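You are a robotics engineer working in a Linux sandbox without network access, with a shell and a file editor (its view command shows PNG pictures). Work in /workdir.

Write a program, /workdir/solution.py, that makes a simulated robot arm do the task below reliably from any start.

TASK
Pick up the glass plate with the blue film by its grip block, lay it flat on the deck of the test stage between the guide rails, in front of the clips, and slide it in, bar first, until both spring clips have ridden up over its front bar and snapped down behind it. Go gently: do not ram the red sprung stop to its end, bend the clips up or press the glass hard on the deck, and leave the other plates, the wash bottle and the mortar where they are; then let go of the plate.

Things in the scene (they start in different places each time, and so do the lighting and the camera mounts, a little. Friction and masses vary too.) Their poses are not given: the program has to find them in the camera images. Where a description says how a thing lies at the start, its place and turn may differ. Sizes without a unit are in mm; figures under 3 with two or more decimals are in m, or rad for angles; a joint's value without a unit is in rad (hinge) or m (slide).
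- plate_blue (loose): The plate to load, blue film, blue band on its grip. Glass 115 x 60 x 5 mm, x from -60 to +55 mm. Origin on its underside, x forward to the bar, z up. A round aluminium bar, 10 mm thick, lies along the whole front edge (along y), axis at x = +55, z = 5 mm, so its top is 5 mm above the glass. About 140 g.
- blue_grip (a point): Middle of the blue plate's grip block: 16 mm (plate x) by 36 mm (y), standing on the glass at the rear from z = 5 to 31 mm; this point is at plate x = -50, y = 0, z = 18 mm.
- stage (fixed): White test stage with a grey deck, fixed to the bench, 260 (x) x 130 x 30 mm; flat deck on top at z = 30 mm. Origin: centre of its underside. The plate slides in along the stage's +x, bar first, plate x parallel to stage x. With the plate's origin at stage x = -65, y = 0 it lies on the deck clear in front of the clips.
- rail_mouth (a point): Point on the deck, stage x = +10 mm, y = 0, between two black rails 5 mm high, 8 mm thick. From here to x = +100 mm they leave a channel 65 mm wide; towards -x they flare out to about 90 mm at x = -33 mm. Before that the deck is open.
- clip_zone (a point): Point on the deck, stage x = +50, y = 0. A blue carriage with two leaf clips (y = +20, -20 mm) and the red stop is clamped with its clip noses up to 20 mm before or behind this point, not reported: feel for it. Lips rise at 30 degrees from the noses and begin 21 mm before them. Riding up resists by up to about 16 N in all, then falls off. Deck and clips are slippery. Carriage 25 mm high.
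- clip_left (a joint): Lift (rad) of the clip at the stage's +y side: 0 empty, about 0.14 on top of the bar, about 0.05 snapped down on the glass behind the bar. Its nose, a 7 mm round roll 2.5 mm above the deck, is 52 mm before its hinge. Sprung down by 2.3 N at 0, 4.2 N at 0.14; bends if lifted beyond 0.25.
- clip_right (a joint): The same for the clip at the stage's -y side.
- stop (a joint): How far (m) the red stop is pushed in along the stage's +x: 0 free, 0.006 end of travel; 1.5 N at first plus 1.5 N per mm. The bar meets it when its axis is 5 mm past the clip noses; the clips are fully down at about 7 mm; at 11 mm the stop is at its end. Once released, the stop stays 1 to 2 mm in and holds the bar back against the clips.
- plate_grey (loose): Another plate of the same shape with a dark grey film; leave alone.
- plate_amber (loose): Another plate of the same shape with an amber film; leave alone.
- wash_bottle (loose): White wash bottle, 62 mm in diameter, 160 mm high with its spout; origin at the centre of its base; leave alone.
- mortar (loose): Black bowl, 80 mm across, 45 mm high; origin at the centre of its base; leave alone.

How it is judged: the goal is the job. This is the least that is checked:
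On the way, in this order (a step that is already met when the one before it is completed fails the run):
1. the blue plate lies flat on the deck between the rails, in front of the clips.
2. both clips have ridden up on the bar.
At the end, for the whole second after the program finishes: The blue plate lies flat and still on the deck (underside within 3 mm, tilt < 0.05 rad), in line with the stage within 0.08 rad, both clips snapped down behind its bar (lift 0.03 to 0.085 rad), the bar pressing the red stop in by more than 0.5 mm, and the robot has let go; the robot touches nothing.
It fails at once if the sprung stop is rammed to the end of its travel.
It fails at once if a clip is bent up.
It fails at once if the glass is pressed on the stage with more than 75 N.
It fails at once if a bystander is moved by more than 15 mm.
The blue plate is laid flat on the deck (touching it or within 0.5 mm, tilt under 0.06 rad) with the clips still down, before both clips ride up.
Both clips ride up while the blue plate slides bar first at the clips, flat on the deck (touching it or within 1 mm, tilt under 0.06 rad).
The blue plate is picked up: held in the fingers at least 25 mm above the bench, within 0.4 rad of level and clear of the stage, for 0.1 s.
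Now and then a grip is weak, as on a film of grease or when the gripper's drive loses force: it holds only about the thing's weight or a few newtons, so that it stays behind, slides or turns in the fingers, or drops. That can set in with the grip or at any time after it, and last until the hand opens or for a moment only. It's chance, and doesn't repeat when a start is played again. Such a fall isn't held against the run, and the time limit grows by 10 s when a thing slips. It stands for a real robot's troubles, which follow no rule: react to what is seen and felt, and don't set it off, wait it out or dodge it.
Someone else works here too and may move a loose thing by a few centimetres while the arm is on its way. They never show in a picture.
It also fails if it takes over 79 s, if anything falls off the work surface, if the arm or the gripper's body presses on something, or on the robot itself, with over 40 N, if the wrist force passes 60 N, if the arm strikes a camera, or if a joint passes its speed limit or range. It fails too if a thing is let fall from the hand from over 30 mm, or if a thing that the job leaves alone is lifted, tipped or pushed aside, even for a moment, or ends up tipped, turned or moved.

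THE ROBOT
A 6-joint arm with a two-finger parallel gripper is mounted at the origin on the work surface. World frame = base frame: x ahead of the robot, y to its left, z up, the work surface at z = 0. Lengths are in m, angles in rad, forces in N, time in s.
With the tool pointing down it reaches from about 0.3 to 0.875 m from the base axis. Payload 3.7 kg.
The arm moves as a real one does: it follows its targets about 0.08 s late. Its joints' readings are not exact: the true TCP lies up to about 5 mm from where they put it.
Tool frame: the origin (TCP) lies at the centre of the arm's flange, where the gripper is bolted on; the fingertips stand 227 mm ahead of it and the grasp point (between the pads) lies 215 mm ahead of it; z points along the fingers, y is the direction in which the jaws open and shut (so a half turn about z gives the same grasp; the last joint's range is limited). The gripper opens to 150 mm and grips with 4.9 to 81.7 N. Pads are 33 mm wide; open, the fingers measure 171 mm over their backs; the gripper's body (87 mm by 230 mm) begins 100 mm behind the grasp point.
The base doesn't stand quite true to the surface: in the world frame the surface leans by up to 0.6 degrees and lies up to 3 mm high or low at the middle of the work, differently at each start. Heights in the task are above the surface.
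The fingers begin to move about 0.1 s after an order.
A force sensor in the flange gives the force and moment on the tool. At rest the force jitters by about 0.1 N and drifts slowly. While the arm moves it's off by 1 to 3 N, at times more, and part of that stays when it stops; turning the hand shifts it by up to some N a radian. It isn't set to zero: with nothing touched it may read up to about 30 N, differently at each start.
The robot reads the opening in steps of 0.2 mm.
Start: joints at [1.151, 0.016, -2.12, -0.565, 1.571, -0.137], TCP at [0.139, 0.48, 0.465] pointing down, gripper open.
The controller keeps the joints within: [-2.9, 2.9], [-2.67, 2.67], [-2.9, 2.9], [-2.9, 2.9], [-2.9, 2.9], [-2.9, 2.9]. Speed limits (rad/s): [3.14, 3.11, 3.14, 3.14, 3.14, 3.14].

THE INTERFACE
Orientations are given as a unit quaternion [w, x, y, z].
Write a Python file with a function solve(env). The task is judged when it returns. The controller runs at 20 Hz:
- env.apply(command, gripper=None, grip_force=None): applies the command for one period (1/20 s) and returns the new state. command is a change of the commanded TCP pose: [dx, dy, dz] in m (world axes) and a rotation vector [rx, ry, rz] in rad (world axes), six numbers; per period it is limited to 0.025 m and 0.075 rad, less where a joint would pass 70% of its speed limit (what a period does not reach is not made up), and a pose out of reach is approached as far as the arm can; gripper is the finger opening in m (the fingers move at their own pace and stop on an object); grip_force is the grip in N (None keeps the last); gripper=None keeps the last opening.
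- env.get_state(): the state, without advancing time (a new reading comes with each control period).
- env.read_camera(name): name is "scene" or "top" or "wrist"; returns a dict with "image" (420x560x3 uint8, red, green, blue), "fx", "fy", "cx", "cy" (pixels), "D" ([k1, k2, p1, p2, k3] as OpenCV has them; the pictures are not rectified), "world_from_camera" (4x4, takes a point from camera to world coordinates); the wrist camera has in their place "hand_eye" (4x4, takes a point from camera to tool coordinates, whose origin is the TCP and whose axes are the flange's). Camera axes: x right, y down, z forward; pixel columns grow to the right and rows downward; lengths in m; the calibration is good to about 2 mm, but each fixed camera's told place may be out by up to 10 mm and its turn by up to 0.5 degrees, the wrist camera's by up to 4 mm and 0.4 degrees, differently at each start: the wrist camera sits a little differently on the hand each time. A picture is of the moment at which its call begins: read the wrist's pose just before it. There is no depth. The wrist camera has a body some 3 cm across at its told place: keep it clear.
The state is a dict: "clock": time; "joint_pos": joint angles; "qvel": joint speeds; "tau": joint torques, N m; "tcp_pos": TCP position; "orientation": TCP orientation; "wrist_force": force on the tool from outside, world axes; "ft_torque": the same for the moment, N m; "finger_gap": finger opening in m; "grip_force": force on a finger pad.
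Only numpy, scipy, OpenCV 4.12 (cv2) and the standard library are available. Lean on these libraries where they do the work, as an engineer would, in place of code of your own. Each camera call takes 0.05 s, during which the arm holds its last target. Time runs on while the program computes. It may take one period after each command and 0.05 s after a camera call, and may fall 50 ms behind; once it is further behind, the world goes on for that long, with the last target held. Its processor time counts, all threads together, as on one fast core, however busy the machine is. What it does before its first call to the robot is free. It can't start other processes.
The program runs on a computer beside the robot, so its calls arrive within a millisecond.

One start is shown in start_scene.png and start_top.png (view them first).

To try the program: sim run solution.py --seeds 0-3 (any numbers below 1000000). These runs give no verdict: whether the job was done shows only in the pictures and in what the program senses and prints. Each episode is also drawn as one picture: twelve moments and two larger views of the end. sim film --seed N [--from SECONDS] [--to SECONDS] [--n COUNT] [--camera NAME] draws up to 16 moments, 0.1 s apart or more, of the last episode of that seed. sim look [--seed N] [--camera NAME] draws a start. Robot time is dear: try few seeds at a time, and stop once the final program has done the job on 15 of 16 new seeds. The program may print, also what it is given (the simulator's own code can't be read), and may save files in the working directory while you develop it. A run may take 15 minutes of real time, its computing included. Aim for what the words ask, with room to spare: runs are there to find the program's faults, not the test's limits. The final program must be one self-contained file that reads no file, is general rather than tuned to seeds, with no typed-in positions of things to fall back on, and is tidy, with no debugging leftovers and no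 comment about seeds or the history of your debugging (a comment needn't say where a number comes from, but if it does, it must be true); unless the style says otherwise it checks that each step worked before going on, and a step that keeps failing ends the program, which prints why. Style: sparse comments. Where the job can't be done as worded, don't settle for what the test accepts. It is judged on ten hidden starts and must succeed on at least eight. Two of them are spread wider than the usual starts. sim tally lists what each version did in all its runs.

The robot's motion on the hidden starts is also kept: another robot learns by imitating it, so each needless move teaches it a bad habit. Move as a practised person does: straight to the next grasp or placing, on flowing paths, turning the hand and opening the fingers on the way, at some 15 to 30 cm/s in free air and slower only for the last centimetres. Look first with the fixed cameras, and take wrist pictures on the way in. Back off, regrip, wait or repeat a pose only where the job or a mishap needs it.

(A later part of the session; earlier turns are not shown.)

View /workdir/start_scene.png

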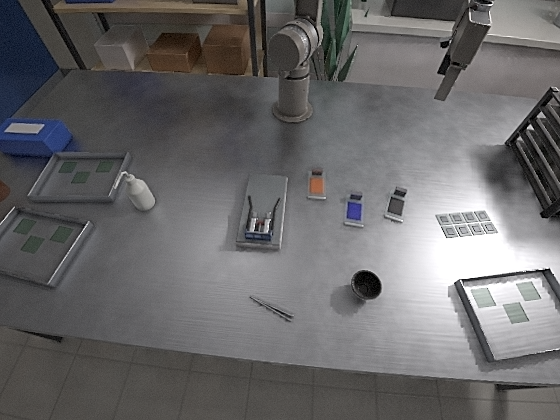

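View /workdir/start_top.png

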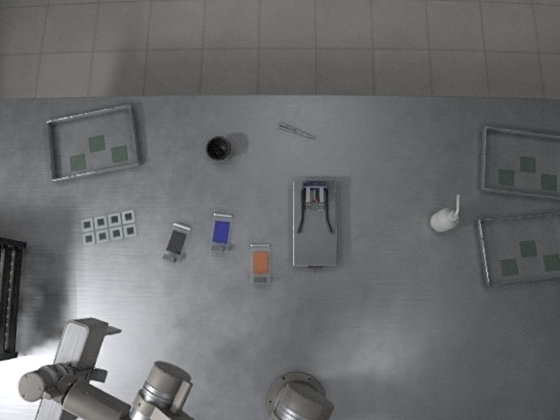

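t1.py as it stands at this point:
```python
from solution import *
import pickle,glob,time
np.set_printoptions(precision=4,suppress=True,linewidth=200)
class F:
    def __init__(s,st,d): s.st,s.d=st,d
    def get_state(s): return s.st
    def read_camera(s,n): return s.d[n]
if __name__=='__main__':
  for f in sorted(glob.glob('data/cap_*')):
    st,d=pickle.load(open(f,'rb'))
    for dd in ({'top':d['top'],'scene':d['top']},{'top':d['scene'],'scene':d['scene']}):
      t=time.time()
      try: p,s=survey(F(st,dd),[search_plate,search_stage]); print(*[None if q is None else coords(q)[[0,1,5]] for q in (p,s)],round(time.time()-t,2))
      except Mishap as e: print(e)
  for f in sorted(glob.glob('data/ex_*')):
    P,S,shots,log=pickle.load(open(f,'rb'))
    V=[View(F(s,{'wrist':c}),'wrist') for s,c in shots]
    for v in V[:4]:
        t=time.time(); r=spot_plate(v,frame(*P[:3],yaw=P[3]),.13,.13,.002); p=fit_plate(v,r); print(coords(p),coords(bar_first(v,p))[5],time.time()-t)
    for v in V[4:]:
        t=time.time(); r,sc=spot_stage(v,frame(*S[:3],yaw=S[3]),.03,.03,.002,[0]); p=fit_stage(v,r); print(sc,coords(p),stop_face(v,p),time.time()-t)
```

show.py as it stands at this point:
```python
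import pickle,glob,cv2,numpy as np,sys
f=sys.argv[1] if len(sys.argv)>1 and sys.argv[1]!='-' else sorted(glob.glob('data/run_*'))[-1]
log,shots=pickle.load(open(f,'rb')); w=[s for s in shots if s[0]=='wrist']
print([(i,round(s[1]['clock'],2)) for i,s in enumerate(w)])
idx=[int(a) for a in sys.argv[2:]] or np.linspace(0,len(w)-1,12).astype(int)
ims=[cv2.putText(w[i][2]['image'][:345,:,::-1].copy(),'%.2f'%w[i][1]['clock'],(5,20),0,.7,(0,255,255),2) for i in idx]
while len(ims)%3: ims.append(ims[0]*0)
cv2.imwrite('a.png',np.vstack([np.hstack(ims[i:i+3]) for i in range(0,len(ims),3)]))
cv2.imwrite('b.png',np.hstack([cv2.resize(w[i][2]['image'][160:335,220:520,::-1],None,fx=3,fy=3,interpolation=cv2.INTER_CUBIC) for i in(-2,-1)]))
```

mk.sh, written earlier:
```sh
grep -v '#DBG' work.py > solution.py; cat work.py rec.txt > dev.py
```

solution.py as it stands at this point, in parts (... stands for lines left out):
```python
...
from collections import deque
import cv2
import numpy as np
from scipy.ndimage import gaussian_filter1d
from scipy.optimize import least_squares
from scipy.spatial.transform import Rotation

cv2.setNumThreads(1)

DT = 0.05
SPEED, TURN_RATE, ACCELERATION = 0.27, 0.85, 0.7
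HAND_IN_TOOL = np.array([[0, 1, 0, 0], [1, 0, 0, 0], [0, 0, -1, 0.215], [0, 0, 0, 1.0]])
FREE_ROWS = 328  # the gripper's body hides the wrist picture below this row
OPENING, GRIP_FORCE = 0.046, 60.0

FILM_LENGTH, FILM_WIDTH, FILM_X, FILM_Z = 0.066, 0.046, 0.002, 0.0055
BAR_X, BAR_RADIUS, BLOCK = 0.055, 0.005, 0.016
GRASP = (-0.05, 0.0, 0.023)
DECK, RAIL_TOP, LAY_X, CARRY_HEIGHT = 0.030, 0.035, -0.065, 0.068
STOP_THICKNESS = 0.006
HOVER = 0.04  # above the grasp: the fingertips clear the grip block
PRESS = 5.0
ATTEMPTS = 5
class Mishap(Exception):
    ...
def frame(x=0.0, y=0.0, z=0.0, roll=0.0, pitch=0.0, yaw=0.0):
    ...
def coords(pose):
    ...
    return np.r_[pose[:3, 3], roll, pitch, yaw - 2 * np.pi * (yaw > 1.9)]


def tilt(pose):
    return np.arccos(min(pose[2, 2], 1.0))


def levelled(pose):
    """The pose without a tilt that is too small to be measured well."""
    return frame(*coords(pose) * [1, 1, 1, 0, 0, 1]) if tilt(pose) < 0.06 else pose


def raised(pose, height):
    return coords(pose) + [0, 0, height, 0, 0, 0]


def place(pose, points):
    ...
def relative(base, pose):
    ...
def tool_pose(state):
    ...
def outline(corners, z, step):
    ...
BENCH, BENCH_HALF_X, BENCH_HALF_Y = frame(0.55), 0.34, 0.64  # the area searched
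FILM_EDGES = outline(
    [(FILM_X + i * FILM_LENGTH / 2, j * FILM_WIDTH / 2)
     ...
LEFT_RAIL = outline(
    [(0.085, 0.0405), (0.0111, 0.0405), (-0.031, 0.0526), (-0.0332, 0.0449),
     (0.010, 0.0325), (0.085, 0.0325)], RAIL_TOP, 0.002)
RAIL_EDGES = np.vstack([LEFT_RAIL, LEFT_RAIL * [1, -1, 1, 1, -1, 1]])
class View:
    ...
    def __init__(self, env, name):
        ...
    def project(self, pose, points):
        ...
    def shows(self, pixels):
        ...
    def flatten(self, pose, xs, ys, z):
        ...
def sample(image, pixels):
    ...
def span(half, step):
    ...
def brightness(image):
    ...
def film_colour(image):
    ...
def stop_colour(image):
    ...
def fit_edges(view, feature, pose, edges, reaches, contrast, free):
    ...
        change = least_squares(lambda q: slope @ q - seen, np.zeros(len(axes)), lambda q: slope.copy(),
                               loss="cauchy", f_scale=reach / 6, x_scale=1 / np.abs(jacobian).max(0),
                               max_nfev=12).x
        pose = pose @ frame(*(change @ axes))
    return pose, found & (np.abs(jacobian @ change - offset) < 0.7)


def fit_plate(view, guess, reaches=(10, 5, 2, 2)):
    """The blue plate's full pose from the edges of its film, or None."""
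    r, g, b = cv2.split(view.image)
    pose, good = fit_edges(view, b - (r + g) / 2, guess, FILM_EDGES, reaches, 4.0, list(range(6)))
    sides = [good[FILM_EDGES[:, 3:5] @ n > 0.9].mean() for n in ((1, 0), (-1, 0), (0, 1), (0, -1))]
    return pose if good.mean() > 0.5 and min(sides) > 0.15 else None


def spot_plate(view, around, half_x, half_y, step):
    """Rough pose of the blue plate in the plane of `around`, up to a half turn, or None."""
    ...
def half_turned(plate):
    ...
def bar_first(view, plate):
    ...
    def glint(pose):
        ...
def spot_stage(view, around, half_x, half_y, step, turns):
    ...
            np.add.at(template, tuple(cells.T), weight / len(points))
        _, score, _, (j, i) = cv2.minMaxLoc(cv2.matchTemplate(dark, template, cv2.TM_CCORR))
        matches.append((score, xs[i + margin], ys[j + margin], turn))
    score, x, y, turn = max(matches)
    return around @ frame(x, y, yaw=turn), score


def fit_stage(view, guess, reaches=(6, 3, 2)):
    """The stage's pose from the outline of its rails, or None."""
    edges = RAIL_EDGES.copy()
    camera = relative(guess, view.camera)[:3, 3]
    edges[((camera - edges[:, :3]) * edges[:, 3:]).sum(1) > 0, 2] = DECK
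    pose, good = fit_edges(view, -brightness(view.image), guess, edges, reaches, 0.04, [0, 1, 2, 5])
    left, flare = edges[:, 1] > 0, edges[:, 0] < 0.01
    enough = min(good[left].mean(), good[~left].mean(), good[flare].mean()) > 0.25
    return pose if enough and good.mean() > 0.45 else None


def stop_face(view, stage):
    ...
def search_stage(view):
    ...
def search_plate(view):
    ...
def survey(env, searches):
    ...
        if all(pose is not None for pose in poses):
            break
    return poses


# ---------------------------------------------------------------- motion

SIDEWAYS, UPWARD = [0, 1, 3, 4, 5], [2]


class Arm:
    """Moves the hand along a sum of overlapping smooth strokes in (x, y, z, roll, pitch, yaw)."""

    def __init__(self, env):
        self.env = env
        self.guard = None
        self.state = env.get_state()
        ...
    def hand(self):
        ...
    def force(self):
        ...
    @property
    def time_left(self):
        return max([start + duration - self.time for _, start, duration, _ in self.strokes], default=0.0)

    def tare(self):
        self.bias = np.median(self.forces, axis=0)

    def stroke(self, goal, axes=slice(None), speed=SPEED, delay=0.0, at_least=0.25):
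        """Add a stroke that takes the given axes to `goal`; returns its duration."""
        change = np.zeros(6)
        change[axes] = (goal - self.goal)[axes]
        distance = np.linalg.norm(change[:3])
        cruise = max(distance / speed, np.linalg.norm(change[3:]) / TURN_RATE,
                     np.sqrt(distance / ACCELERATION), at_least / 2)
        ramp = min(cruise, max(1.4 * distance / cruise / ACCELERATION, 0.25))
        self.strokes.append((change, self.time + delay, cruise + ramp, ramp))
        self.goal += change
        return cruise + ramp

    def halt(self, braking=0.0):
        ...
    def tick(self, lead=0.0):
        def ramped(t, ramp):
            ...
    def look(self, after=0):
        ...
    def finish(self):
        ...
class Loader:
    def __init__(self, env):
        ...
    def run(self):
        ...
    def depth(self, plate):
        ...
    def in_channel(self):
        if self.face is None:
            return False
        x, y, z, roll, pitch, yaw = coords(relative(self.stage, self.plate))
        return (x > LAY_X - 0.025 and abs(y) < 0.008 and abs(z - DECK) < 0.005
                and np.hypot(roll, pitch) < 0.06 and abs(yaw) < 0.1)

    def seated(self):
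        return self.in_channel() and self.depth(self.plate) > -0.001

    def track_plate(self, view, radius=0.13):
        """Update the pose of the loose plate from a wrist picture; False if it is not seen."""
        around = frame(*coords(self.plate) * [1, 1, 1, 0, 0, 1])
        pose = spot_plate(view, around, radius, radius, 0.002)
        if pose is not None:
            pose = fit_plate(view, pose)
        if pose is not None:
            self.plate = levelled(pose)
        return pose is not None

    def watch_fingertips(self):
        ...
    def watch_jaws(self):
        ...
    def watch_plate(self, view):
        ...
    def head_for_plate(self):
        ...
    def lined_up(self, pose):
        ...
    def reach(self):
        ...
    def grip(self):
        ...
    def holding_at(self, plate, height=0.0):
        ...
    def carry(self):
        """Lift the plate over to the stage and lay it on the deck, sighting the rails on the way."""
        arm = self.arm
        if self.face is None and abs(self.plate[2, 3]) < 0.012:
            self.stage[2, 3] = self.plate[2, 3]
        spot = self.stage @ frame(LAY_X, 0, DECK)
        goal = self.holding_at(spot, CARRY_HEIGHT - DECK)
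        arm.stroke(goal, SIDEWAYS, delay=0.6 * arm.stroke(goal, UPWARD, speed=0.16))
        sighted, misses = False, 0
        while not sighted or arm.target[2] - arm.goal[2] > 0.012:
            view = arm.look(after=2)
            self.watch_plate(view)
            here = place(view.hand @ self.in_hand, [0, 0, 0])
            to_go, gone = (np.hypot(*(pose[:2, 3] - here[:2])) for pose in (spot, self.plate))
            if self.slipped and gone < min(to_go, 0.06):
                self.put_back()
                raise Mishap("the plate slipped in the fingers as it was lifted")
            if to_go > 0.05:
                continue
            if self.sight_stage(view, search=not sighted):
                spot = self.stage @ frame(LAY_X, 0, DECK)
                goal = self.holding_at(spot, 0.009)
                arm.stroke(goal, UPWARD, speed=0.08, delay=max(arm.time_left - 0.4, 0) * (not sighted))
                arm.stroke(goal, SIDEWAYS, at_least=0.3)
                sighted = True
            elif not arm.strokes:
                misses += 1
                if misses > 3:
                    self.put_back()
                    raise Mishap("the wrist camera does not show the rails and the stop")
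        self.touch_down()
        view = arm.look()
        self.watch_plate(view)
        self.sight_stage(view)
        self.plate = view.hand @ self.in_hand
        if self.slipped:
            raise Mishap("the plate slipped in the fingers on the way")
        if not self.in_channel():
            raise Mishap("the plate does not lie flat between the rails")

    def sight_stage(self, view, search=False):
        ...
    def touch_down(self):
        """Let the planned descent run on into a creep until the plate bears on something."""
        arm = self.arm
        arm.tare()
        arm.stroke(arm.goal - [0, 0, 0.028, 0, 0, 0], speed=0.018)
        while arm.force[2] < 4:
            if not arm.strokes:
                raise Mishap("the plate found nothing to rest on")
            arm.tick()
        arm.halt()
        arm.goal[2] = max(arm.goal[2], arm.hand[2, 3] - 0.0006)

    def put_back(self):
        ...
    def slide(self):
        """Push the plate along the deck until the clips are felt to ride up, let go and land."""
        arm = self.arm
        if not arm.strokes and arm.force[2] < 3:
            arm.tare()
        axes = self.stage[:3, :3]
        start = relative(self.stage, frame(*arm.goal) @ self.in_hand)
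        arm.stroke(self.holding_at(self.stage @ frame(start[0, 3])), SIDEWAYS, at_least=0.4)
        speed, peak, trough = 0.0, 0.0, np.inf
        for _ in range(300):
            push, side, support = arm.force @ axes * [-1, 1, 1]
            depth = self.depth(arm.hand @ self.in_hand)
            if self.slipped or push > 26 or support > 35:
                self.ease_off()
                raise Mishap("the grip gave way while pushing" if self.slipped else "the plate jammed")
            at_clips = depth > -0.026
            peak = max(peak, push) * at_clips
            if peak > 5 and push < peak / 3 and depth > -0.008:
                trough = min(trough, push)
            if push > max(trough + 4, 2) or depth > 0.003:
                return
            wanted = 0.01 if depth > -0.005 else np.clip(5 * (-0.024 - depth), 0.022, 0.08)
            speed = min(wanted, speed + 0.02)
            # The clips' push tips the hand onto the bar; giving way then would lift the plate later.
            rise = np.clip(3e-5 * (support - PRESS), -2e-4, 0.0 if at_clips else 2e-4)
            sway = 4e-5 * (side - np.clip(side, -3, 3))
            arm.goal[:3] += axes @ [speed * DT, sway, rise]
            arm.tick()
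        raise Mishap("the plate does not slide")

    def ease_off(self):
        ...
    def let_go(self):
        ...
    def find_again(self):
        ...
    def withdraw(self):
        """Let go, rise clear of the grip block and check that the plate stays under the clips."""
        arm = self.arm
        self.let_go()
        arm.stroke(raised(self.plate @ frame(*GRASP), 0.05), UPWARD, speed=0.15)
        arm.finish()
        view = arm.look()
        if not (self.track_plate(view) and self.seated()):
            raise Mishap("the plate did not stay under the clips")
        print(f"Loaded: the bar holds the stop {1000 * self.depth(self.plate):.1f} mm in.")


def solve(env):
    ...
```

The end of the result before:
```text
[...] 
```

```bash
cd /workdir; cat > t2.py <<'E'
from work import *
from t1 import F
import pickle,re
np.set_printoptions(precision=4,suppress=True,linewidth=200)
txt=open('o.txt').read(); rows=[]
for blk in txt.split('seed ')[1:5]:
    f=re.search(r'data/run\S+',blk).group(0); st=np.array(re.findall(r'stage \S+ \[(.*?)\]',blk)[-1].split(),float)
    log,shots=pickle.load(open(f,'rb')); V=[View(F(s,{n:c}),n) for n,s,c in shots if n=='wrist']
    ims=[]
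    for v in (V[-4],V[-2],V[-1]):
        S=fit_stage(v,frame(*st)); print(coords(S),stop_face(v,S),stop_face(v,frame(*st)))
        fc=round(stop_face(V[-4],frame(*st)),3)
        im=v.flatten(S,fc+span(.03,.0002)-.01,span(.055,.0002),.04).transpose(1,0,2)[::-1,:,::-1].clip(0,255).astype('u1').copy()
        im[::3,[200,230]]=(0,255,0); ims.append(im)
    rows.append(np.hstack(ims)); print()
cv2.imwrite('a.png',np.vstack([np.hstack(rows[:2]),np.hstack(rows[2:])]))
E
python3 t2.py
```

View /workdir/a.png

```text
[ 0.5735 -0.1807 -0.0035  0.      0.      0.2819] 0.05460219753633766 0.054130252869365375
[ 0.5733 -0.1806 -0.0026  0.      0.      0.2815] 0.0543410011833332 0.054331519892357155
[ 0.5726 -0.1812 -0.0031  0.      0.      0.2815] 0.056540621850827595 0.05548540630782665

[ 0.5991 -0.0903 -0.0069  0.      0.     -0.2439] 0.06645955507829916 0.0656942852178299
[ 0.5993 -0.0903 -0.006   0.      0.     -0.2422] 0.06670905132511737 0.0667093072176421
[ 0.5983 -0.0906 -0.0078  0.      0.     -0.2405] 0.06858344279053039 0.06702851504205029

[ 0.5779 -0.1339 -0.0051  0.      0.      0.0524] 0.04578734296650899 0.04618588091465221
[ 0.5785 -0.1351 -0.0065  0.      0.      0.0598] 0.047129884281475916 0.04707350199386717
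[ 0.5777 -0.1356 -0.0083  0.      0.      0.0591] 0.048649306159562054 0.04713625625687176

[ 0.6043 -0.0931 -0.0053  0.      0.     -0.2353] 0.06644550994289188 0.06595120820351419
[ 0.6047 -0.0934 -0.0052  0.      0.     -0.2346] 0.06673731637100709 0.06674408421628959
[ 0.6034 -0.0933 -0.0049  0.      0.     -0.2372] 0.06799862907266112 0.06678589984332736
```

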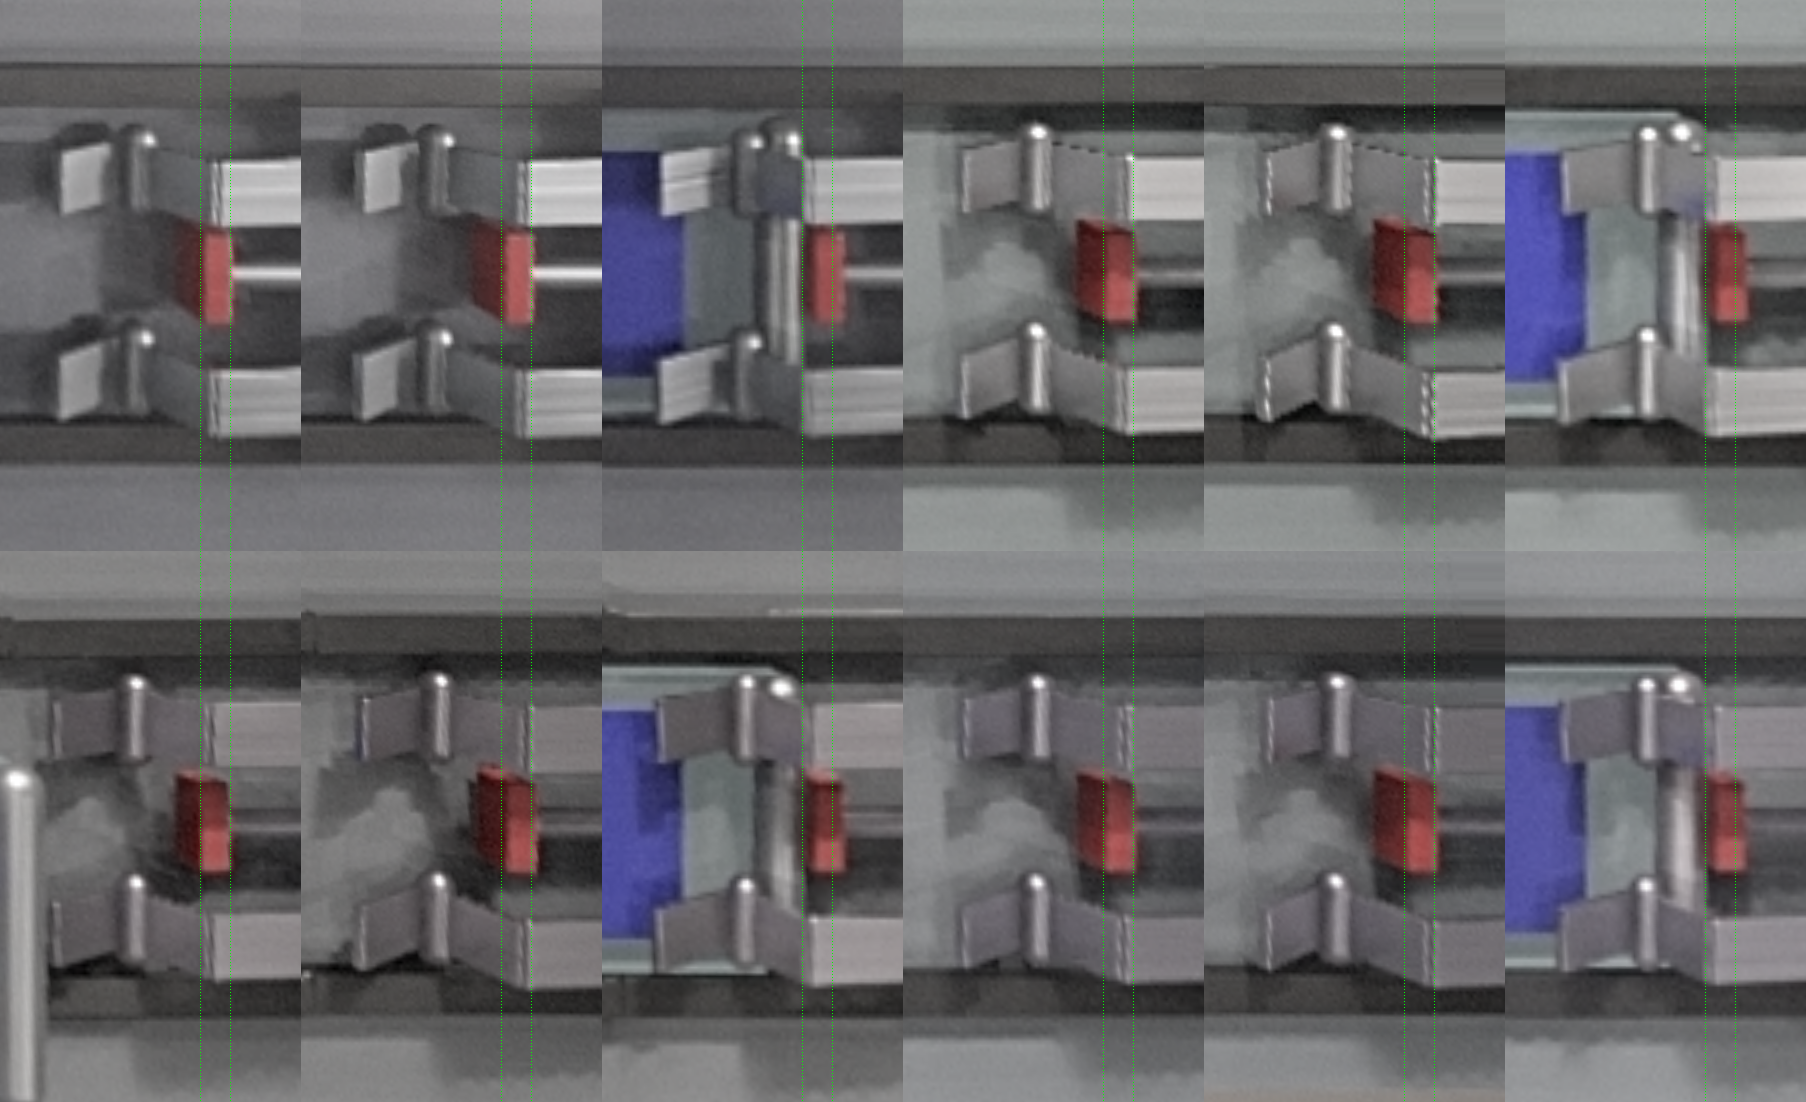

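```bash
cd /workdir; python3 - <<'E'
s=open('work.py').read()
def rep(a,b):
    global s
    assert s.count(a)==1,a
    s=s.replace(a,b)
rep('''def levelled(pose):
    """The pose without a tilt that is too small to be measured well."""
    return frame(*coords(pose) * [1, 1, 1, 0, 0, 1]) if tilt(pose) < 0.06 else pose
''','''def upright(pose):
    return frame(*coords(pose) * [1, 1, 1, 0, 0, 1])


def levelled(pose):
    """The pose without a tilt that is too small to be measured well."""
    return upright(pose) if tilt(pose) < 0.06 else pose
''')
rep('''def fit_plate(view, guess, reaches=(10, 5, 2, 2)):
    """The blue plate's full pose from the edges of its film, or None."""
    r, g, b = cv2.split(view.image)
    pose, good = fit_edges(view, b - (r + g) / 2, guess, FILM_EDGES, reaches, 4.0, list(range(6)))
''','''def fit_plate(view, guess, free=ALL_AXES):
    """The blue plate's pose from the edges of its film, or None."""
    r, g, b = cv2.split(view.image)
    pose, good = fit_edges(view, b - (r + g) / 2, guess, FILM_EDGES, (10, 5, 2, 2), 3.0, free)
''')
rep("def fit_stage(view, guess, reaches=(6, 3, 2)):","def fit_stage(view, guess):")
rep("edges, reaches, 0.04, [0, 1, 2, 5])","edges, (5, 3, 2), 0.04, LEVEL_AXES)")
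rep("SIDEWAYS, UPWARD = [0, 1, 3, 4, 5], [2]\n\n\n","")
rep("FREE_ROWS =","ALL_AXES, LEVEL_AXES, SIDEWAYS, UPWARD = [0, 1, 2, 3, 4, 5], [0, 1, 2, 5], [0, 1, 3, 4, 5], [2]\nFREE_ROWS =")
rep("axes=slice(None)","axes=ALL_AXES")
rep('''        around = frame(*coords(self.plate) * [1, 1, 1, 0, 0, 1])
        pose = spot_plate(view, around, radius, radius, 0.002)
        if pose is not None:
            pose = fit_plate(view, pose)
        if pose is not None:
            self.plate = levelled(pose)
''','''        pose = spot_plate(view, upright(self.plate), radius, radius, 0.002)
        if pose is not None:
            pose = fit_plate(view, pose)
        if pose is not None and tilt(pose) < 0.14:
            pose = fit_plate(view, upright(pose), LEVEL_AXES)
        if pose is not None:
            self.plate = pose
''')
rep('''        x, y, z, roll, pitch, yaw = coords(relative(self.stage, self.plate))
        return (x > LAY_X - 0.025 and abs(y) < 0.008 and abs(z - DECK) < 0.005
                and np.hypot(roll, pitch) < 0.06 and abs(yaw) < 0.1)
''','''        pose = relative(self.stage, self.plate)
        x, y, z = place(pose, [BAR_X, 0, 0])
        return (x > -0.03 and abs(y) < 0.004 + 0.25 * max(0.01 - x, 0) and abs(z - DECK) < 0.006
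                and tilt(pose) < 0.06 and abs(coords(pose)[5]) < 0.1)
''')
rep("self.depth(self.plate) > -0.001","self.depth(self.plate) > -0.0015")
rep("depth > 0.003:","depth > 0.002:")
rep("speed=0.018)","speed=0.015)")
rep("arm.hand[2, 3] - 0.0006","arm.hand[2, 3] - 0.0008")
rep("goal = self.holding_at(spot, 0.009)","goal = self.holding_at(spot, 0.008)")
rep('''        if not (self.track_plate(view) and self.seated()):
            raise Mishap("the plate did not stay under the clips")
''','''        stage = fit_stage(view, self.stage)
        if stage is not None:
            self.stage = stage
        if not (self.track_plate(view) and self.seated()):
            raise Mishap("the plate did not stay under the clips")
''')
open('work.py','w').write(s)
E
cat > sum.sh <<'E'
grep -E '^seed.*(ran|fail|stopp)|peaks|^ +[0-9.]+ s:|Loaded|Stopped|laid|  end|Error|File|data/|None|grip \[' o.txt | sed 's/(forces smoothed.*limit)//'
E
sh mk.sh; sim run dev.py --seeds 5-12 > o.txt; sh sum.sh
```

```text
seed 5: ran (10.65 s)
  peaks : {'wrist_N': 28.13, 'joint_speed': 0.22}
      grip [ 0.0525 -0.0007 -0.0225  0.0079  0.0052 -0.0063] 0.015753 59.91953372955322
      stage 5.3 None None
      laid [-0.0642  0.001   0.0357  0.0021 -0.0048 -0.0005] [-2.4687  0.3544 15.1361]
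      end [-0.0146  0.0006  0.0349  0.      0.     -0.0003] 0.002612459945878748
    Loaded: the bar holds the stop 0.6 mm in.
    data/run_1799214972270012129.pkl
seed 6: ran (11.82 s, 0.12 s of it while the program computed)
  peaks : {'wrist_N': 21.49, 'joint_speed': 0.23}
      grip [ 0.0524  0.0003 -0.0219 -0.0012 -0.0006  0.0016] 0.015753 59.903860688209534
      stage 5.82 None None
      stage 7.17 [ 0.5967 -0.0469  0.0006  0.      0.     -0.066 ] None
      laid [-0.0633  0.0002  0.0324  0.0007 -0.0053  0.0003] [-2.5562 -0.0396 17.9172]
      end [0.0232 0.0009 0.0302 0.     0.     0.0028] 0.001981007093404999
    Loaded: the bar holds the stop 1.6 mm in.
    data/run_1799214973984309709.pkl
seed 7: ran (11.03 s, 0.08 s of it while the program computed)
  peaks : {'wrist_N': 26.51, 'joint_speed': 0.28}
      grip [ 0.0506 -0.0002 -0.0229 -0.002  -0.0065  0.0035] 0.015753 59.98624384403229
      laid [-0.0634 -0.      0.0309  0.0002 -0.0048  0.0016] [-3.0463  1.5523 17.3409]
      end [-0.0045  0.0007  0.0308  0.      0.     -0.0026] 0.0014958983142304844
    Loaded: the bar holds the stop 0.7 mm in.
    data/run_1799214972273180974.pkl
seed 8: ran (14.8 s, 0.1 s of it while the program computed)
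  peaks : {'wrist_N': 22.97, 'joint_speed': 0.5}; upsets: ['plate_blue was moved 16 mm at 2.3 s']
      grip [ 0.0503 -0.0008 -0.024   0.0014 -0.0054 -0.0007] 0.015753 59.924370646476746
    6.2 s: the plate slipped in the fingers as it was lifted
      grip [ 0.0503 -0.0004 -0.0235 -0.0048 -0.0031 -0.0036] 0.015753 59.95509088039398
      stage 8.9 None None
      laid [-0.0634  0.0002  0.0319 -0.0019 -0.0045 -0.001 ] [-3.4139  1.0164 20.141 ]
      end [0.0189 0.0003 0.0315 0.     0.     0.001 ] 0.0018945405980773794
    Loaded: the bar holds the stop 1.1 mm in.
    data/run_1799214982731140084.pkl
seed 9: ran (11.85 s)
  peaks : {'wrist_N': 19.71, 'joint_speed': 0.29}; upsets: ['plate_blue was moved 22 mm at 1.9 s']
      grip [ 0.0532 -0.0005 -0.0224  0.0054  0.0036 -0.0012] 0.015753 59.90655720233917
      stage 6.0 None None
      laid [-0.0655  0.0013  0.0344 -0.0005 -0.0026  0.0054] [-1.5562  1.1088 11.4811]
      end [0.0127 0.0007 0.033  0.     0.     0.0024] 0.0011441052394677576
    Loaded: the bar holds the stop 0.1 mm in.
    data/run_1799214994587886802.pkl
seed 10: ran (11.1 s, 0.05 s of it while the program computed)
  peaks : {'wrist_N': 23.92, 'joint_speed': 0.32}
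      grip [ 0.0486 -0.0004 -0.023   0.0001  0.0076  0.0015] 0.015753 59.7735196352005
      laid [-0.0647  0.0001  0.033   0.0008 -0.0035  0.0028] [-1.8648  0.6329 13.9355]
      end [0.0043 0.0011 0.0309 0.     0.     0.0022] 0.0022482289049250356
    Loaded: the bar holds the stop 1.8 mm in.
    data/run_1799214986508978753.pkl
seed 11: ran (10.82 s, 0.07 s of it while the program computed)
  peaks : {'wrist_N': 34.62, 'joint_speed': 0.37}
      grip [ 0.0532 -0.0005 -0.0225  0.0005 -0.0104 -0.0022] 0.015753 59.98489022254944
      stage 5.12 None None
      stage 5.32 None None
      laid [-0.0627  0.0001  0.03    0.0012 -0.0065  0.0013] [-6.3747  2.591  29.4955]
      end [-0.0107  0.0008  0.0313  0.      0.      0.0016] 0.002153301828961972
    Loaded: the bar holds the stop 1.3 mm in.
    data/run_1799214994639316975.pkl
seed 12: ran (10.65 s)
  peaks : {'wrist_N': 25.64, 'joint_speed': 0.33}
      grip [ 0.051  -0.0004 -0.0232 -0.0022  0.0007 -0.0029] 0.015753 59.9990576505661
      laid [-0.0639  0.0012  0.0348  0.0026 -0.0043 -0.0021] [-2.3106 -0.1485 13.2874]
      end [-0.0022 -0.0001  0.0327  0.      0.     -0.0022] 0.0019620893312007615
    Loaded: the bar holds the stop 1.3 mm in.
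    data/run_1799214995795983518.pkl
```

```bash
cd /workdir; awk '/^seed 8:/,/^seed 9:/' o.txt | grep -v ' z ' | head -60; for s in 5 9 11 12; do awk "/^seed $s:/,/data/" o.txt | grep -E 'stage|plate 2.[5-9]|laid'; done;  awk '/^seed 11:/,/data/' o.txt | grep ' z ' | awk '{printf "%s|%s|%s|%s|%s  ", $1,$2,$3,$4,$6}'; python3 - <<'E'
import pickle,glob,numpy as np
np.set_printoptions(precision=4,suppress=True,linewidth=200)
for f,a,b in(('data/run_1799214982731140084.pkl',3.9,6.5),('data/run_1799214994639316975.pkl',5.3,6.7)):
 log,shots=pickle.load(open(f,'rb')); print()
 for c,g,s in log:
    if a<s['clock']<b: print(round(s['clock'],2),(c[:3]*1e3).round(1),((s['tcp_pos']-[0,0,.215])*1e3).round(1),s['wrist_force'].round(1),round(s['finger_gap']*1e3,1),round(s['grip_force'],1))
E
python3 show.py data/run_1799214972270012129.pkl
```

View /workdir/a.png

```text
seed 8: ran (14.8 s, 0.1 s of it while the program computed)
  peaks (forces smoothed over 0.04 s; joint_speed as a share of its limit): {'wrist_N': 22.97, 'joint_speed': 0.5}; upsets: ['plate_blue was moved 16 mm at 2.3 s']
  printed:
      plate 1.95 [ 0.4866  0.021  -0.005   0.      0.     -0.3572]
      plate 2.15 [ 0.4865  0.0216 -0.0047  0.      0.     -0.3565]
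      plate 2.35 [ 0.4955  0.0351 -0.0043  0.      0.     -0.3566]
      plate 2.55 [ 0.4955  0.0363 -0.0031  0.      0.     -0.3577]
      plate 2.75 [ 0.4951  0.0366 -0.0032  0.      0.     -0.3597]
      plate 2.9 [ 0.4948  0.0367 -0.0026  0.      0.     -0.359 ]
      plate 3.05 [ 0.4949  0.0367 -0.0026  0.      0.     -0.3579]
      plate 3.2 [ 0.4948  0.0371 -0.0013  0.      0.     -0.3591]
      grip [ 0.0503 -0.0008 -0.024   0.0014 -0.0054 -0.0007] 0.015753 59.924370646476746
      hand 4.15 [  0.   -0.1  -0.4  13.7 -17.9   4.6]
      hand 4.35 [  0.1  -0.1  -0.3  15.7 -19.4   5.7]
      hand 4.55 [  0.1  -0.2  -0.8  14.8 -21.1   5.2]
      hand 4.75 [ -0.    0.2  -0.1   6.3 -11.8  -4.8]
    6.2 s: the plate slipped in the fingers as it was lifted
      plate 6.8 [ 0.4973  0.0371 -0.0011  0.      0.     -0.3621]
      grip [ 0.0503 -0.0004 -0.0235 -0.0048 -0.0031 -0.0036] 0.015753 59.95509088039398
      hand 7.7 [-0.2  0.3  0.5 -6.4 -4.6  0.7]
      hand 7.9 [-0.2  0.3  0.6 -7.4 -2.3  0.6]
      hand 8.1 [-0.1  0.2  0.2 -5.1 -3.2 -0.7]
      hand 8.3 [-0.1  0.2  0.1 -3.9 -6.   0.6]
      hand 8.5 [-0.1  0.1  0.1 -2.9 -0.9  0.7]
      hand 8.7 [  0.    0.   -0.  -17.1  -4.    3.1]
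      hand 8.9 [ -0.2   0.4   0.9 -10.6   6.3   0.3]
      stage 8.9 None None
      hand 9.1 [ -0.1   0.2   0.4 -13.3  -4.1   4.3]
      stage 9.1 [ 0.5628 -0.1248 -0.0038  0.      0.      0.1752] 0.07759239311942773
      hand 9.3 [-0.1  0.2  0.4 -5.4 -2.9  5.5]
      stage 9.3 [ 0.5629 -0.1238 -0.0032  0.      0.      0.1705] 0.07719140470944702
      hand 9.5 [-0.1  0.3  0.7 -4.8  0.6  5.4]
      stage 9.5 [ 0.5632 -0.1242 -0.0035  0.      0.      0.1751] 0.07723051736847318
      hand 10.25 [-0.1 -0.   0.1  5.2 -8.2  8.3]
      stage 10.25 [ 0.5632 -0.1247 -0.0033  0.      0.      0.1766] 0.07776256485780607
      laid [-0.0634  0.0002  0.0319 -0.0019 -0.0045 -0.001 ] [-3.4139  1.0164 20.141 ]
      end [0.0189 0.0003 0.0315 0.     0.     0.001 ] 0.0018945405980773794
    Loaded: the bar holds the stop 1.1 mm in.
    data/run_1799214982731140084.pkl
seed 9: ran (11.85 s)
      plate 2.55 [ 0.5602  0.3317 -0.0032  0.      0.     -0.1353]
      stage 5.3 None None
      stage 5.5 [ 0.6303  0.0116 -0.0115  0.      0.     -0.1259] 0.04266458204154569
      stage 5.7 [ 0.6276  0.0118 -0.0109  0.      0.     -0.1213] 0.04508872983927349
      stage 5.9 [ 0.6276  0.0114 -0.0111  0.      0.     -0.1231] 0.04539623340419151
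      stage 6.1 [ 0.6278  0.0114 -0.0105  0.      0.     -0.1212] 0.04522793220410846
      stage 6.65 [ 0.6285  0.0112 -0.0106  0.      0.     -0.1204] 0.04486838795373145
      laid [-0.0642  0.001   0.0357  0.0021 -0.0048 -0.0005] [-2.4687  0.3544 15.1361]
      plate 2.6 [ 0.5388  0.2006 -0.0037  0.      0.      0.1967]
      plate 2.75 [ 0.5393  0.2004 -0.0034  0.      0.      0.1999]
      plate 2.9 [ 0.5393  0.2004 -0.0034  0.      0.      0.2001]
      stage 6.0 None None
      stage 6.2 [ 0.601  -0.1989 -0.0084  0.      0.      0.1727] 0.07025615942156281
      stage 6.4 [ 0.5964 -0.1973 -0.0032  0.      0.      0.1748] 0.0711222783570387
      stage 6.6 [ 0.6005 -0.1979 -0.0072  0.      0.      0.1726] 0.07010301669289183
      stage 6.8 [ 0.596  -0.1974 -0.003   0.      0.      0.1798] 0.0713300025198487
      stage 7.55 [ 0.5978 -0.1988 -0.0054  0.      0.      0.1746] 0.07265204345644914
      laid [-0.0655  0.0013  0.0344 -0.0005 -0.0026  0.0054] [-1.5562  1.1088 11.4811]
      stage 5.12 None None
      stage 5.32 None None
      stage 5.52 [ 0.4814 -0.0996 -0.0077  0.      0.     -0.2791] 0.04813100652813637
      stage 5.72 [ 0.4819 -0.0996 -0.0078  0.      0.     -0.2781] 0.04807208245328003
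      stage 5.92 [ 0.4815 -0.0999 -0.0089  0.      0.     -0.2752] 0.04834636724811158
      stage 6.67 [ 0.4813 -0.0995 -0.0066  0.      0.     -0.2759] 0.04800745079967678
      laid [-0.0627  0.0001  0.03    0.0012 -0.0065  0.0013] [-6.3747  2.591  29.4955]
      plate 2.5 [ 0.5991  0.2748 -0.0003  0.      0.     -0.5628]
      plate 2.65 [ 0.5992  0.2749 -0.      0.      0.     -0.5629]
      plate 2.8 [ 0.5993  0.2749  0.0001  0.      0.     -0.5607]
      stage 5.35 [ 0.6203 -0.0107 -0.0068  0.      0.     -0.1909] 0.0552066714537298
      stage 5.55 [ 0.6172 -0.0078 -0.0032  0.      0.     -0.1858] 0.056843080791195245
      stage 5.75 [ 0.6181 -0.008  -0.0036  0.      0.     -0.1874] 0.05647080893532831
      stage 5.95 [ 0.6184 -0.0081 -0.0033  0.      0.     -0.1876] 0.056488371742304755
      stage 6.55 [ 0.6187 -0.0085 -0.0034  0.      0.     -0.1854] 0.056541531389220516
      laid [-0.0639  0.0012  0.0348  0.0026 -0.0043 -0.0021] [-2.3106 -0.1485 13.2874]
-50.7|6.8|0.8|29.5|44.8  -51.1|-1.2|-0.1|7.6|45.0  -51.1|3.5|0.1|12.1|45.1  -50.3|4.9|1.2|16.0|45.3  -48.3|3.8|1.0|15.9|45.5  -45.1|2.5|0.4|11.0|45.7  -41.2|2.2|-0.2|5.4|45.9  -37.2|0.5|0.3|1.4|45.9  -33.1|-0.0|-0.1|0.1|45.8  -29.4|0.3|-0.2|0.4|45.6  -26.3|0.0|-0.1|0.7|45.5  -24.1|0.2|0.8|3.2|45.4  -22.8|1.9|-0.2|7.6|45.3  -21.8|2.2|0.2|9.8|45.3  -20.9|6.6|-0.8|15.2|45.3  -20.3|10.6|-0.9|20.5|45.3  -19.5|11.4|-0.7|20.9|45.3  -18.6|12.2|-0.6|21.7|45.3  -17.6|12.9|-0.4|22.5|45.3  -16.6|14.1|0.2|24.1|45.3  -15.6|15.4|0.3|25.7|45.3  -14.6|16.6|-0.7|27.4|45.3  -13.6|18.0|-0.4|28.8|45.3  -12.7|19.4|-0.1|30.1|45.3  -11.6|17.8|-0.1|27.7|45.3  -10.5|16.5|0.4|26.1|45.3  -9.2|12.2|-0.0|19.2|45.3  -7.8|8.6|-0.1|13.9|45.3  -6.4|5.3|-0.2|10.1|45.3  -5.1|2.5|-0.2|6.0|45.3  -3.9|0.8|-0.5|2.9|45.3  -2.5|-1.5|-0.7|0.2|45.3  -1.3|-3.7|-0.7|-1.7|45.1  -0.5|-2.0|-0.8|-0.4|44.9  0.2|-0.5|-1.0|5.6|44.7  0.8|0.6|-0.5|8.8|44.7  1.1|8.8|-1.4|19.9|44.7  
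3.95 [0. 0. 0.] [447.9  54.7  22.2] [0.1 0.4 3.5] 15.8 59.9
4.05 [0.  0.  0.6] [447.9  54.7  22.2] [0.  0.3 3.5] 15.8 59.9
4.1 [0.  0.  1.9] [447.9  54.7  22.3] [0.2 0.6 1.9] 15.8 59.9
4.15 [0.  0.  6.1] [447.7  54.7  22.7] [0.2 0.2 1.1] 15.8 59.9
4.25 [0.  0.  9.9] [447.3  54.7  28.9] [0.5 0.4 1.7] 15.8 59.9
4.3 [0.  0.  7.9] [447.3  54.7  33.7] [0.1 0.3 0.6] 15.8 59.9
4.35 [ 0.  0. 12.] [447.3  54.7  41.1] [-0.5  0.7  0.4] 15.8 59.9
4.45 [ 0.  -0.  11.9] [447.7  54.7  60.4] [1.8 0.1 4.2] 15.8 59.9
4.5 [ 0.  -0.4  6.9] [447.7  54.7  67. ] [ 0.1 -0.2  1.2] 15.8 59.9
4.55 [ 0.1 -2.4  7.4] [447.5  54.7  74.4] [-1.3  1.6  2. ] 15.8 59.9
4.65 [ 0.3 -5.7  3.4] [447.8  52.8  88.4] [0.1 1.4 4.6] 15.8 59.9
4.7 [ 0.3 -6.   0.5] [448.  50.  91.] [-0.1  3.   2.9] 15.9 17.7
4.75 [  0.6 -12.5   0. ] [448.1  44.7  91.9] [-0.6  3.3  2. ] 15.9 13.0
4.85 [ 0.4 -9.1  0. ] [449.1  29.8  92.1] [0.5 0.9 2.8] 15.8 60.0
4.9 [-0.   0.9  0. ] [449.4  24.   92. ] [ 0.5 -1.   2.8] 15.8 60.0
4.95 [-0.2  5.6  0. ] [449.6  20.8  92. ] [-0.1 -1.7  2.7] 15.8 60.0
5.0 [-0.3  7.7 -0.2] [449.5  22.3  91.9] [-0.3 -1.6  2.6] 15.8 60.0
5.05 [-0.3  8.2 -1.3] [449.2  27.8  91.5] [-0.4 -1.3  3.1] 15.8 60.0
5.1 [-0.3  6.9 -3. ] [448.9  35.5  90.6] [-0.6  0.1  2.3] 15.8 60.0
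5.15 [-0.2  4.5 -4.6] [448.7  43.3  89.1] [0.2 0.1 3.2] 15.8 60.0
5.2 [-0.1  2.  -5.8] [448.6  49.6  86.1] [-0.1  1.5  3.6] 15.8 60.0
5.25 [-0.   0.3 -6. ] [448.4  53.6  81.3] [0.3 1.9 2.8] 15.8 60.0
5.3 [-0.  0. -6.] [448.3  55.3  75.2] [-0.2  0.8  2.3] 15.8 60.0
5.35 [ 0.  0. -6.] [448.2  55.7  68.5] [-1.1  0.3  2.1] 15.8 60.0
5.4 [ 0.  0. -6.] [448.1  55.7  62. ] [-0.8 -0.2  2.2] 15.8 60.0
5.45 [ 0.  0. -6.] [448.1  55.7  55.8] [-0.1  0.7  2.6] 15.8 60.0
5.5 [ 0.   0.  -5.7] [448.1  55.7  49.6] [-0.1  0.7  2.1] 15.8 60.0
5.55 [ 0.   0.  -4.5] [448.1  55.7  43.7] [-0.1  0.8  2. ] 15.8 60.0
5.6 [ 0.   0.  -2.9] [448.1  55.7  38.2] [-0.2  0.1  2. ] 15.8 60.0
5.65 [ 0.   0.  -1.5] [448.   55.7  33.8] [-0.6  0.1  1.6] 15.8 60.0
5.7 [ 0.   0.  -0.7] [447.9  55.7  31.1] [-0.4  0.3  0.7] 15.8 60.0
5.75 [ 0.   0.  -0.7] [448.   55.7  30. ] [-0.4  0.   1.5] 15.8 60.0
5.8 [ 0.   0.  -0.8] [448.1  55.6  29.8] [-0.   0.8  2. ] 15.8 60.0
5.85 [ 0.   0.  -0.8] [448.3  55.4  29.8] [-0.2 -0.2  2.6] 15.8 60.0
5.9 [ 0.   0.  -0.7] [448.3  55.3  29.5] [-0.3  0.4  2.8] 15.8 60.0
5.95 [ 0.   0.  -0.8] [448.4  55.2  28.9] [0.  0.1 3. ] 15.8 60.0
6.0 [ 0.   0.  -0.8] [448.3  55.1  28. ] [-0.4 -0.3  2.8] 15.8 60.0
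6.05 [ 0.   0.  -0.8] [448.3  55.   27. ] [-0.7 -0.8  2.5] 15.8 60.0
6.1 [ 0.   0.  -0.8] [448.2  54.9  26. ] [-0.5 -0.3  2.8] 15.8 60.0
6.15 [ 0.   0.  -0.8] [448.2  54.9  25.1] [ 0.1 -0.5  2.3] 15.8 60.0
6.2 [ 0.   0.  -0.8] [448.4  54.9  24.8] [-2.3  0.5 17.2] 15.8 60.0
6.25 [ 0.   0.  -0.7] [448.5  54.8  24.8] [-3.8  0.3 24.2] 15.8 60.0
6.3 [ 0.   0.  -0.4] [448.7  54.8  24.7] [-4.7  0.9 30.1] 15.8 60.1
6.35 [ 0.   0.  -0.1] [448.6  54.8  23.6] [1.1 1.1 3.9] 19.6 0.0
6.4 [0. 0. 0.] [448.4  54.8  22.6] [-0.2  0.4  3.1] 26.7 0.0
6.45 [0. 0. 0.] [448.3  54.8  22.1] [0.1 0.5 3.6] 34.9 0.0

5.32 [-0.1 -1.  -0. ] [361.8 -64.   82. ] [-4.3  1.8 -4.4] 15.8 60.0
5.42 [-0. -0.  0.] [362.  -66.2  82.3] [-3.7  2.  -3.8] 15.8 60.0
5.47 [0. 0. 0.] [362.1 -66.2  82.3] [-3.9  2.3 -3.9] 15.8 60.0
5.52 [0. 0. 0.] [362.1 -66.2  82.3] [-3.7  2.3 -3.8] 15.8 60.0
5.62 [ 0.5 -0.  -0.5] [362.2 -66.2  82.3] [-3.7  2.3 -3.9] 15.8 60.0
5.67 [ 1.4 -0.1 -1.4] [362.5 -66.3  82. ] [-4.3  2.3 -3.9] 15.8 60.0
5.72 [ 2.6 -0.1 -4.3] [363.4 -66.3  81.4] [-4.6  1.7 -3.6] 15.8 60.0
5.82 [ 1.1 -0.1 -5.9] [366.6 -66.6  76.9] [-3.7  1.3 -4.5] 15.8 60.0
5.87 [ 0.1 -0.  -4.1] [367.9 -66.7  74.1] [-2.5  1.3 -2.6] 15.8 60.0
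5.92 [ 0.2 -0.1 -6. ] [368.8 -66.9  70. ] [-2.7  2.2 -3.1] 15.8 60.0
6.02 [ 0.  -0.1 -5. ] [368.8 -66.9  59.6] [-4.1  2.4 -5.7] 15.8 60.0
6.07 [-0.1 -0.2 -2.5] [368.8 -66.8  56.5] [-3.2  2.1 -3.3] 15.8 60.0
6.12 [-0.1 -0.2 -1.6] [368.8 -66.9  53.7] [-3.8  1.9 -3.6] 15.8 60.0
6.17 [-0.1 -0.2 -0.9] [368.7 -66.8  50.9] [-3.4  2.2 -4.2] 15.8 60.0
6.22 [-0.  -0.1 -0.8] [368.5 -66.9  49.3] [-3.6  2.4 -4. ] 15.8 60.0
6.27 [-0.  -0.  -0.7] [368.4 -67.   48.7] [-3.6  2.3 -3.8] 15.8 60.0
6.32 [ 0.   0.  -0.8] [368.4 -67.1  48.6] [-3.8  2.2 -3.7] 15.8 60.0
6.37 [ 0.   0.  -0.7] [368.3 -67.2  48.5] [-3.5  2.1 -3.3] 15.8 60.0
6.42 [ 0.   0.  -0.7] [368.3 -67.2  48. ] [-3.2  2.4 -3.5] 15.8 60.0
6.47 [ 0.   0.  -0.8] [368.2 -67.3  47.4] [-3.5  2.3 -3.7] 15.8 60.0
6.52 [ 0.   0.  -0.7] [368.2 -67.3  46.6] [-3.3  2.5 -3.6] 15.8 60.0
6.57 [ 0.   0.  -0.8] [368.1 -67.4  45.8] [-3.9  2.3 -2.9] 15.8 60.0
6.62 [ 0.   0.  -0.7] [368.2 -67.4  45.6] [-7.3  4.1 13.8] 15.8 60.0
6.67 [0.  0.  1.5] [368.3 -67.4  45.6] [-10.1   4.8  25.7] 15.8 60.0
[(0, 1.3), (1, 1.5), (2, 1.7), (3, 1.9), (4, 2.1), (5, 2.25), (6, 2.4), (7, 2.55), (8, 3.3), (9, 3.5), (10, 3.7), (11, 3.9), (12, 4.1), (13, 4.3), (14, 4.5), (15, 4.7), (16, 4.9), (17, 5.1), (18, 5.3), (19, 5.5), (20, 5.7), (21, 5.9), (22, 6.1), (23, 6.65), (24, 9.3)]
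```

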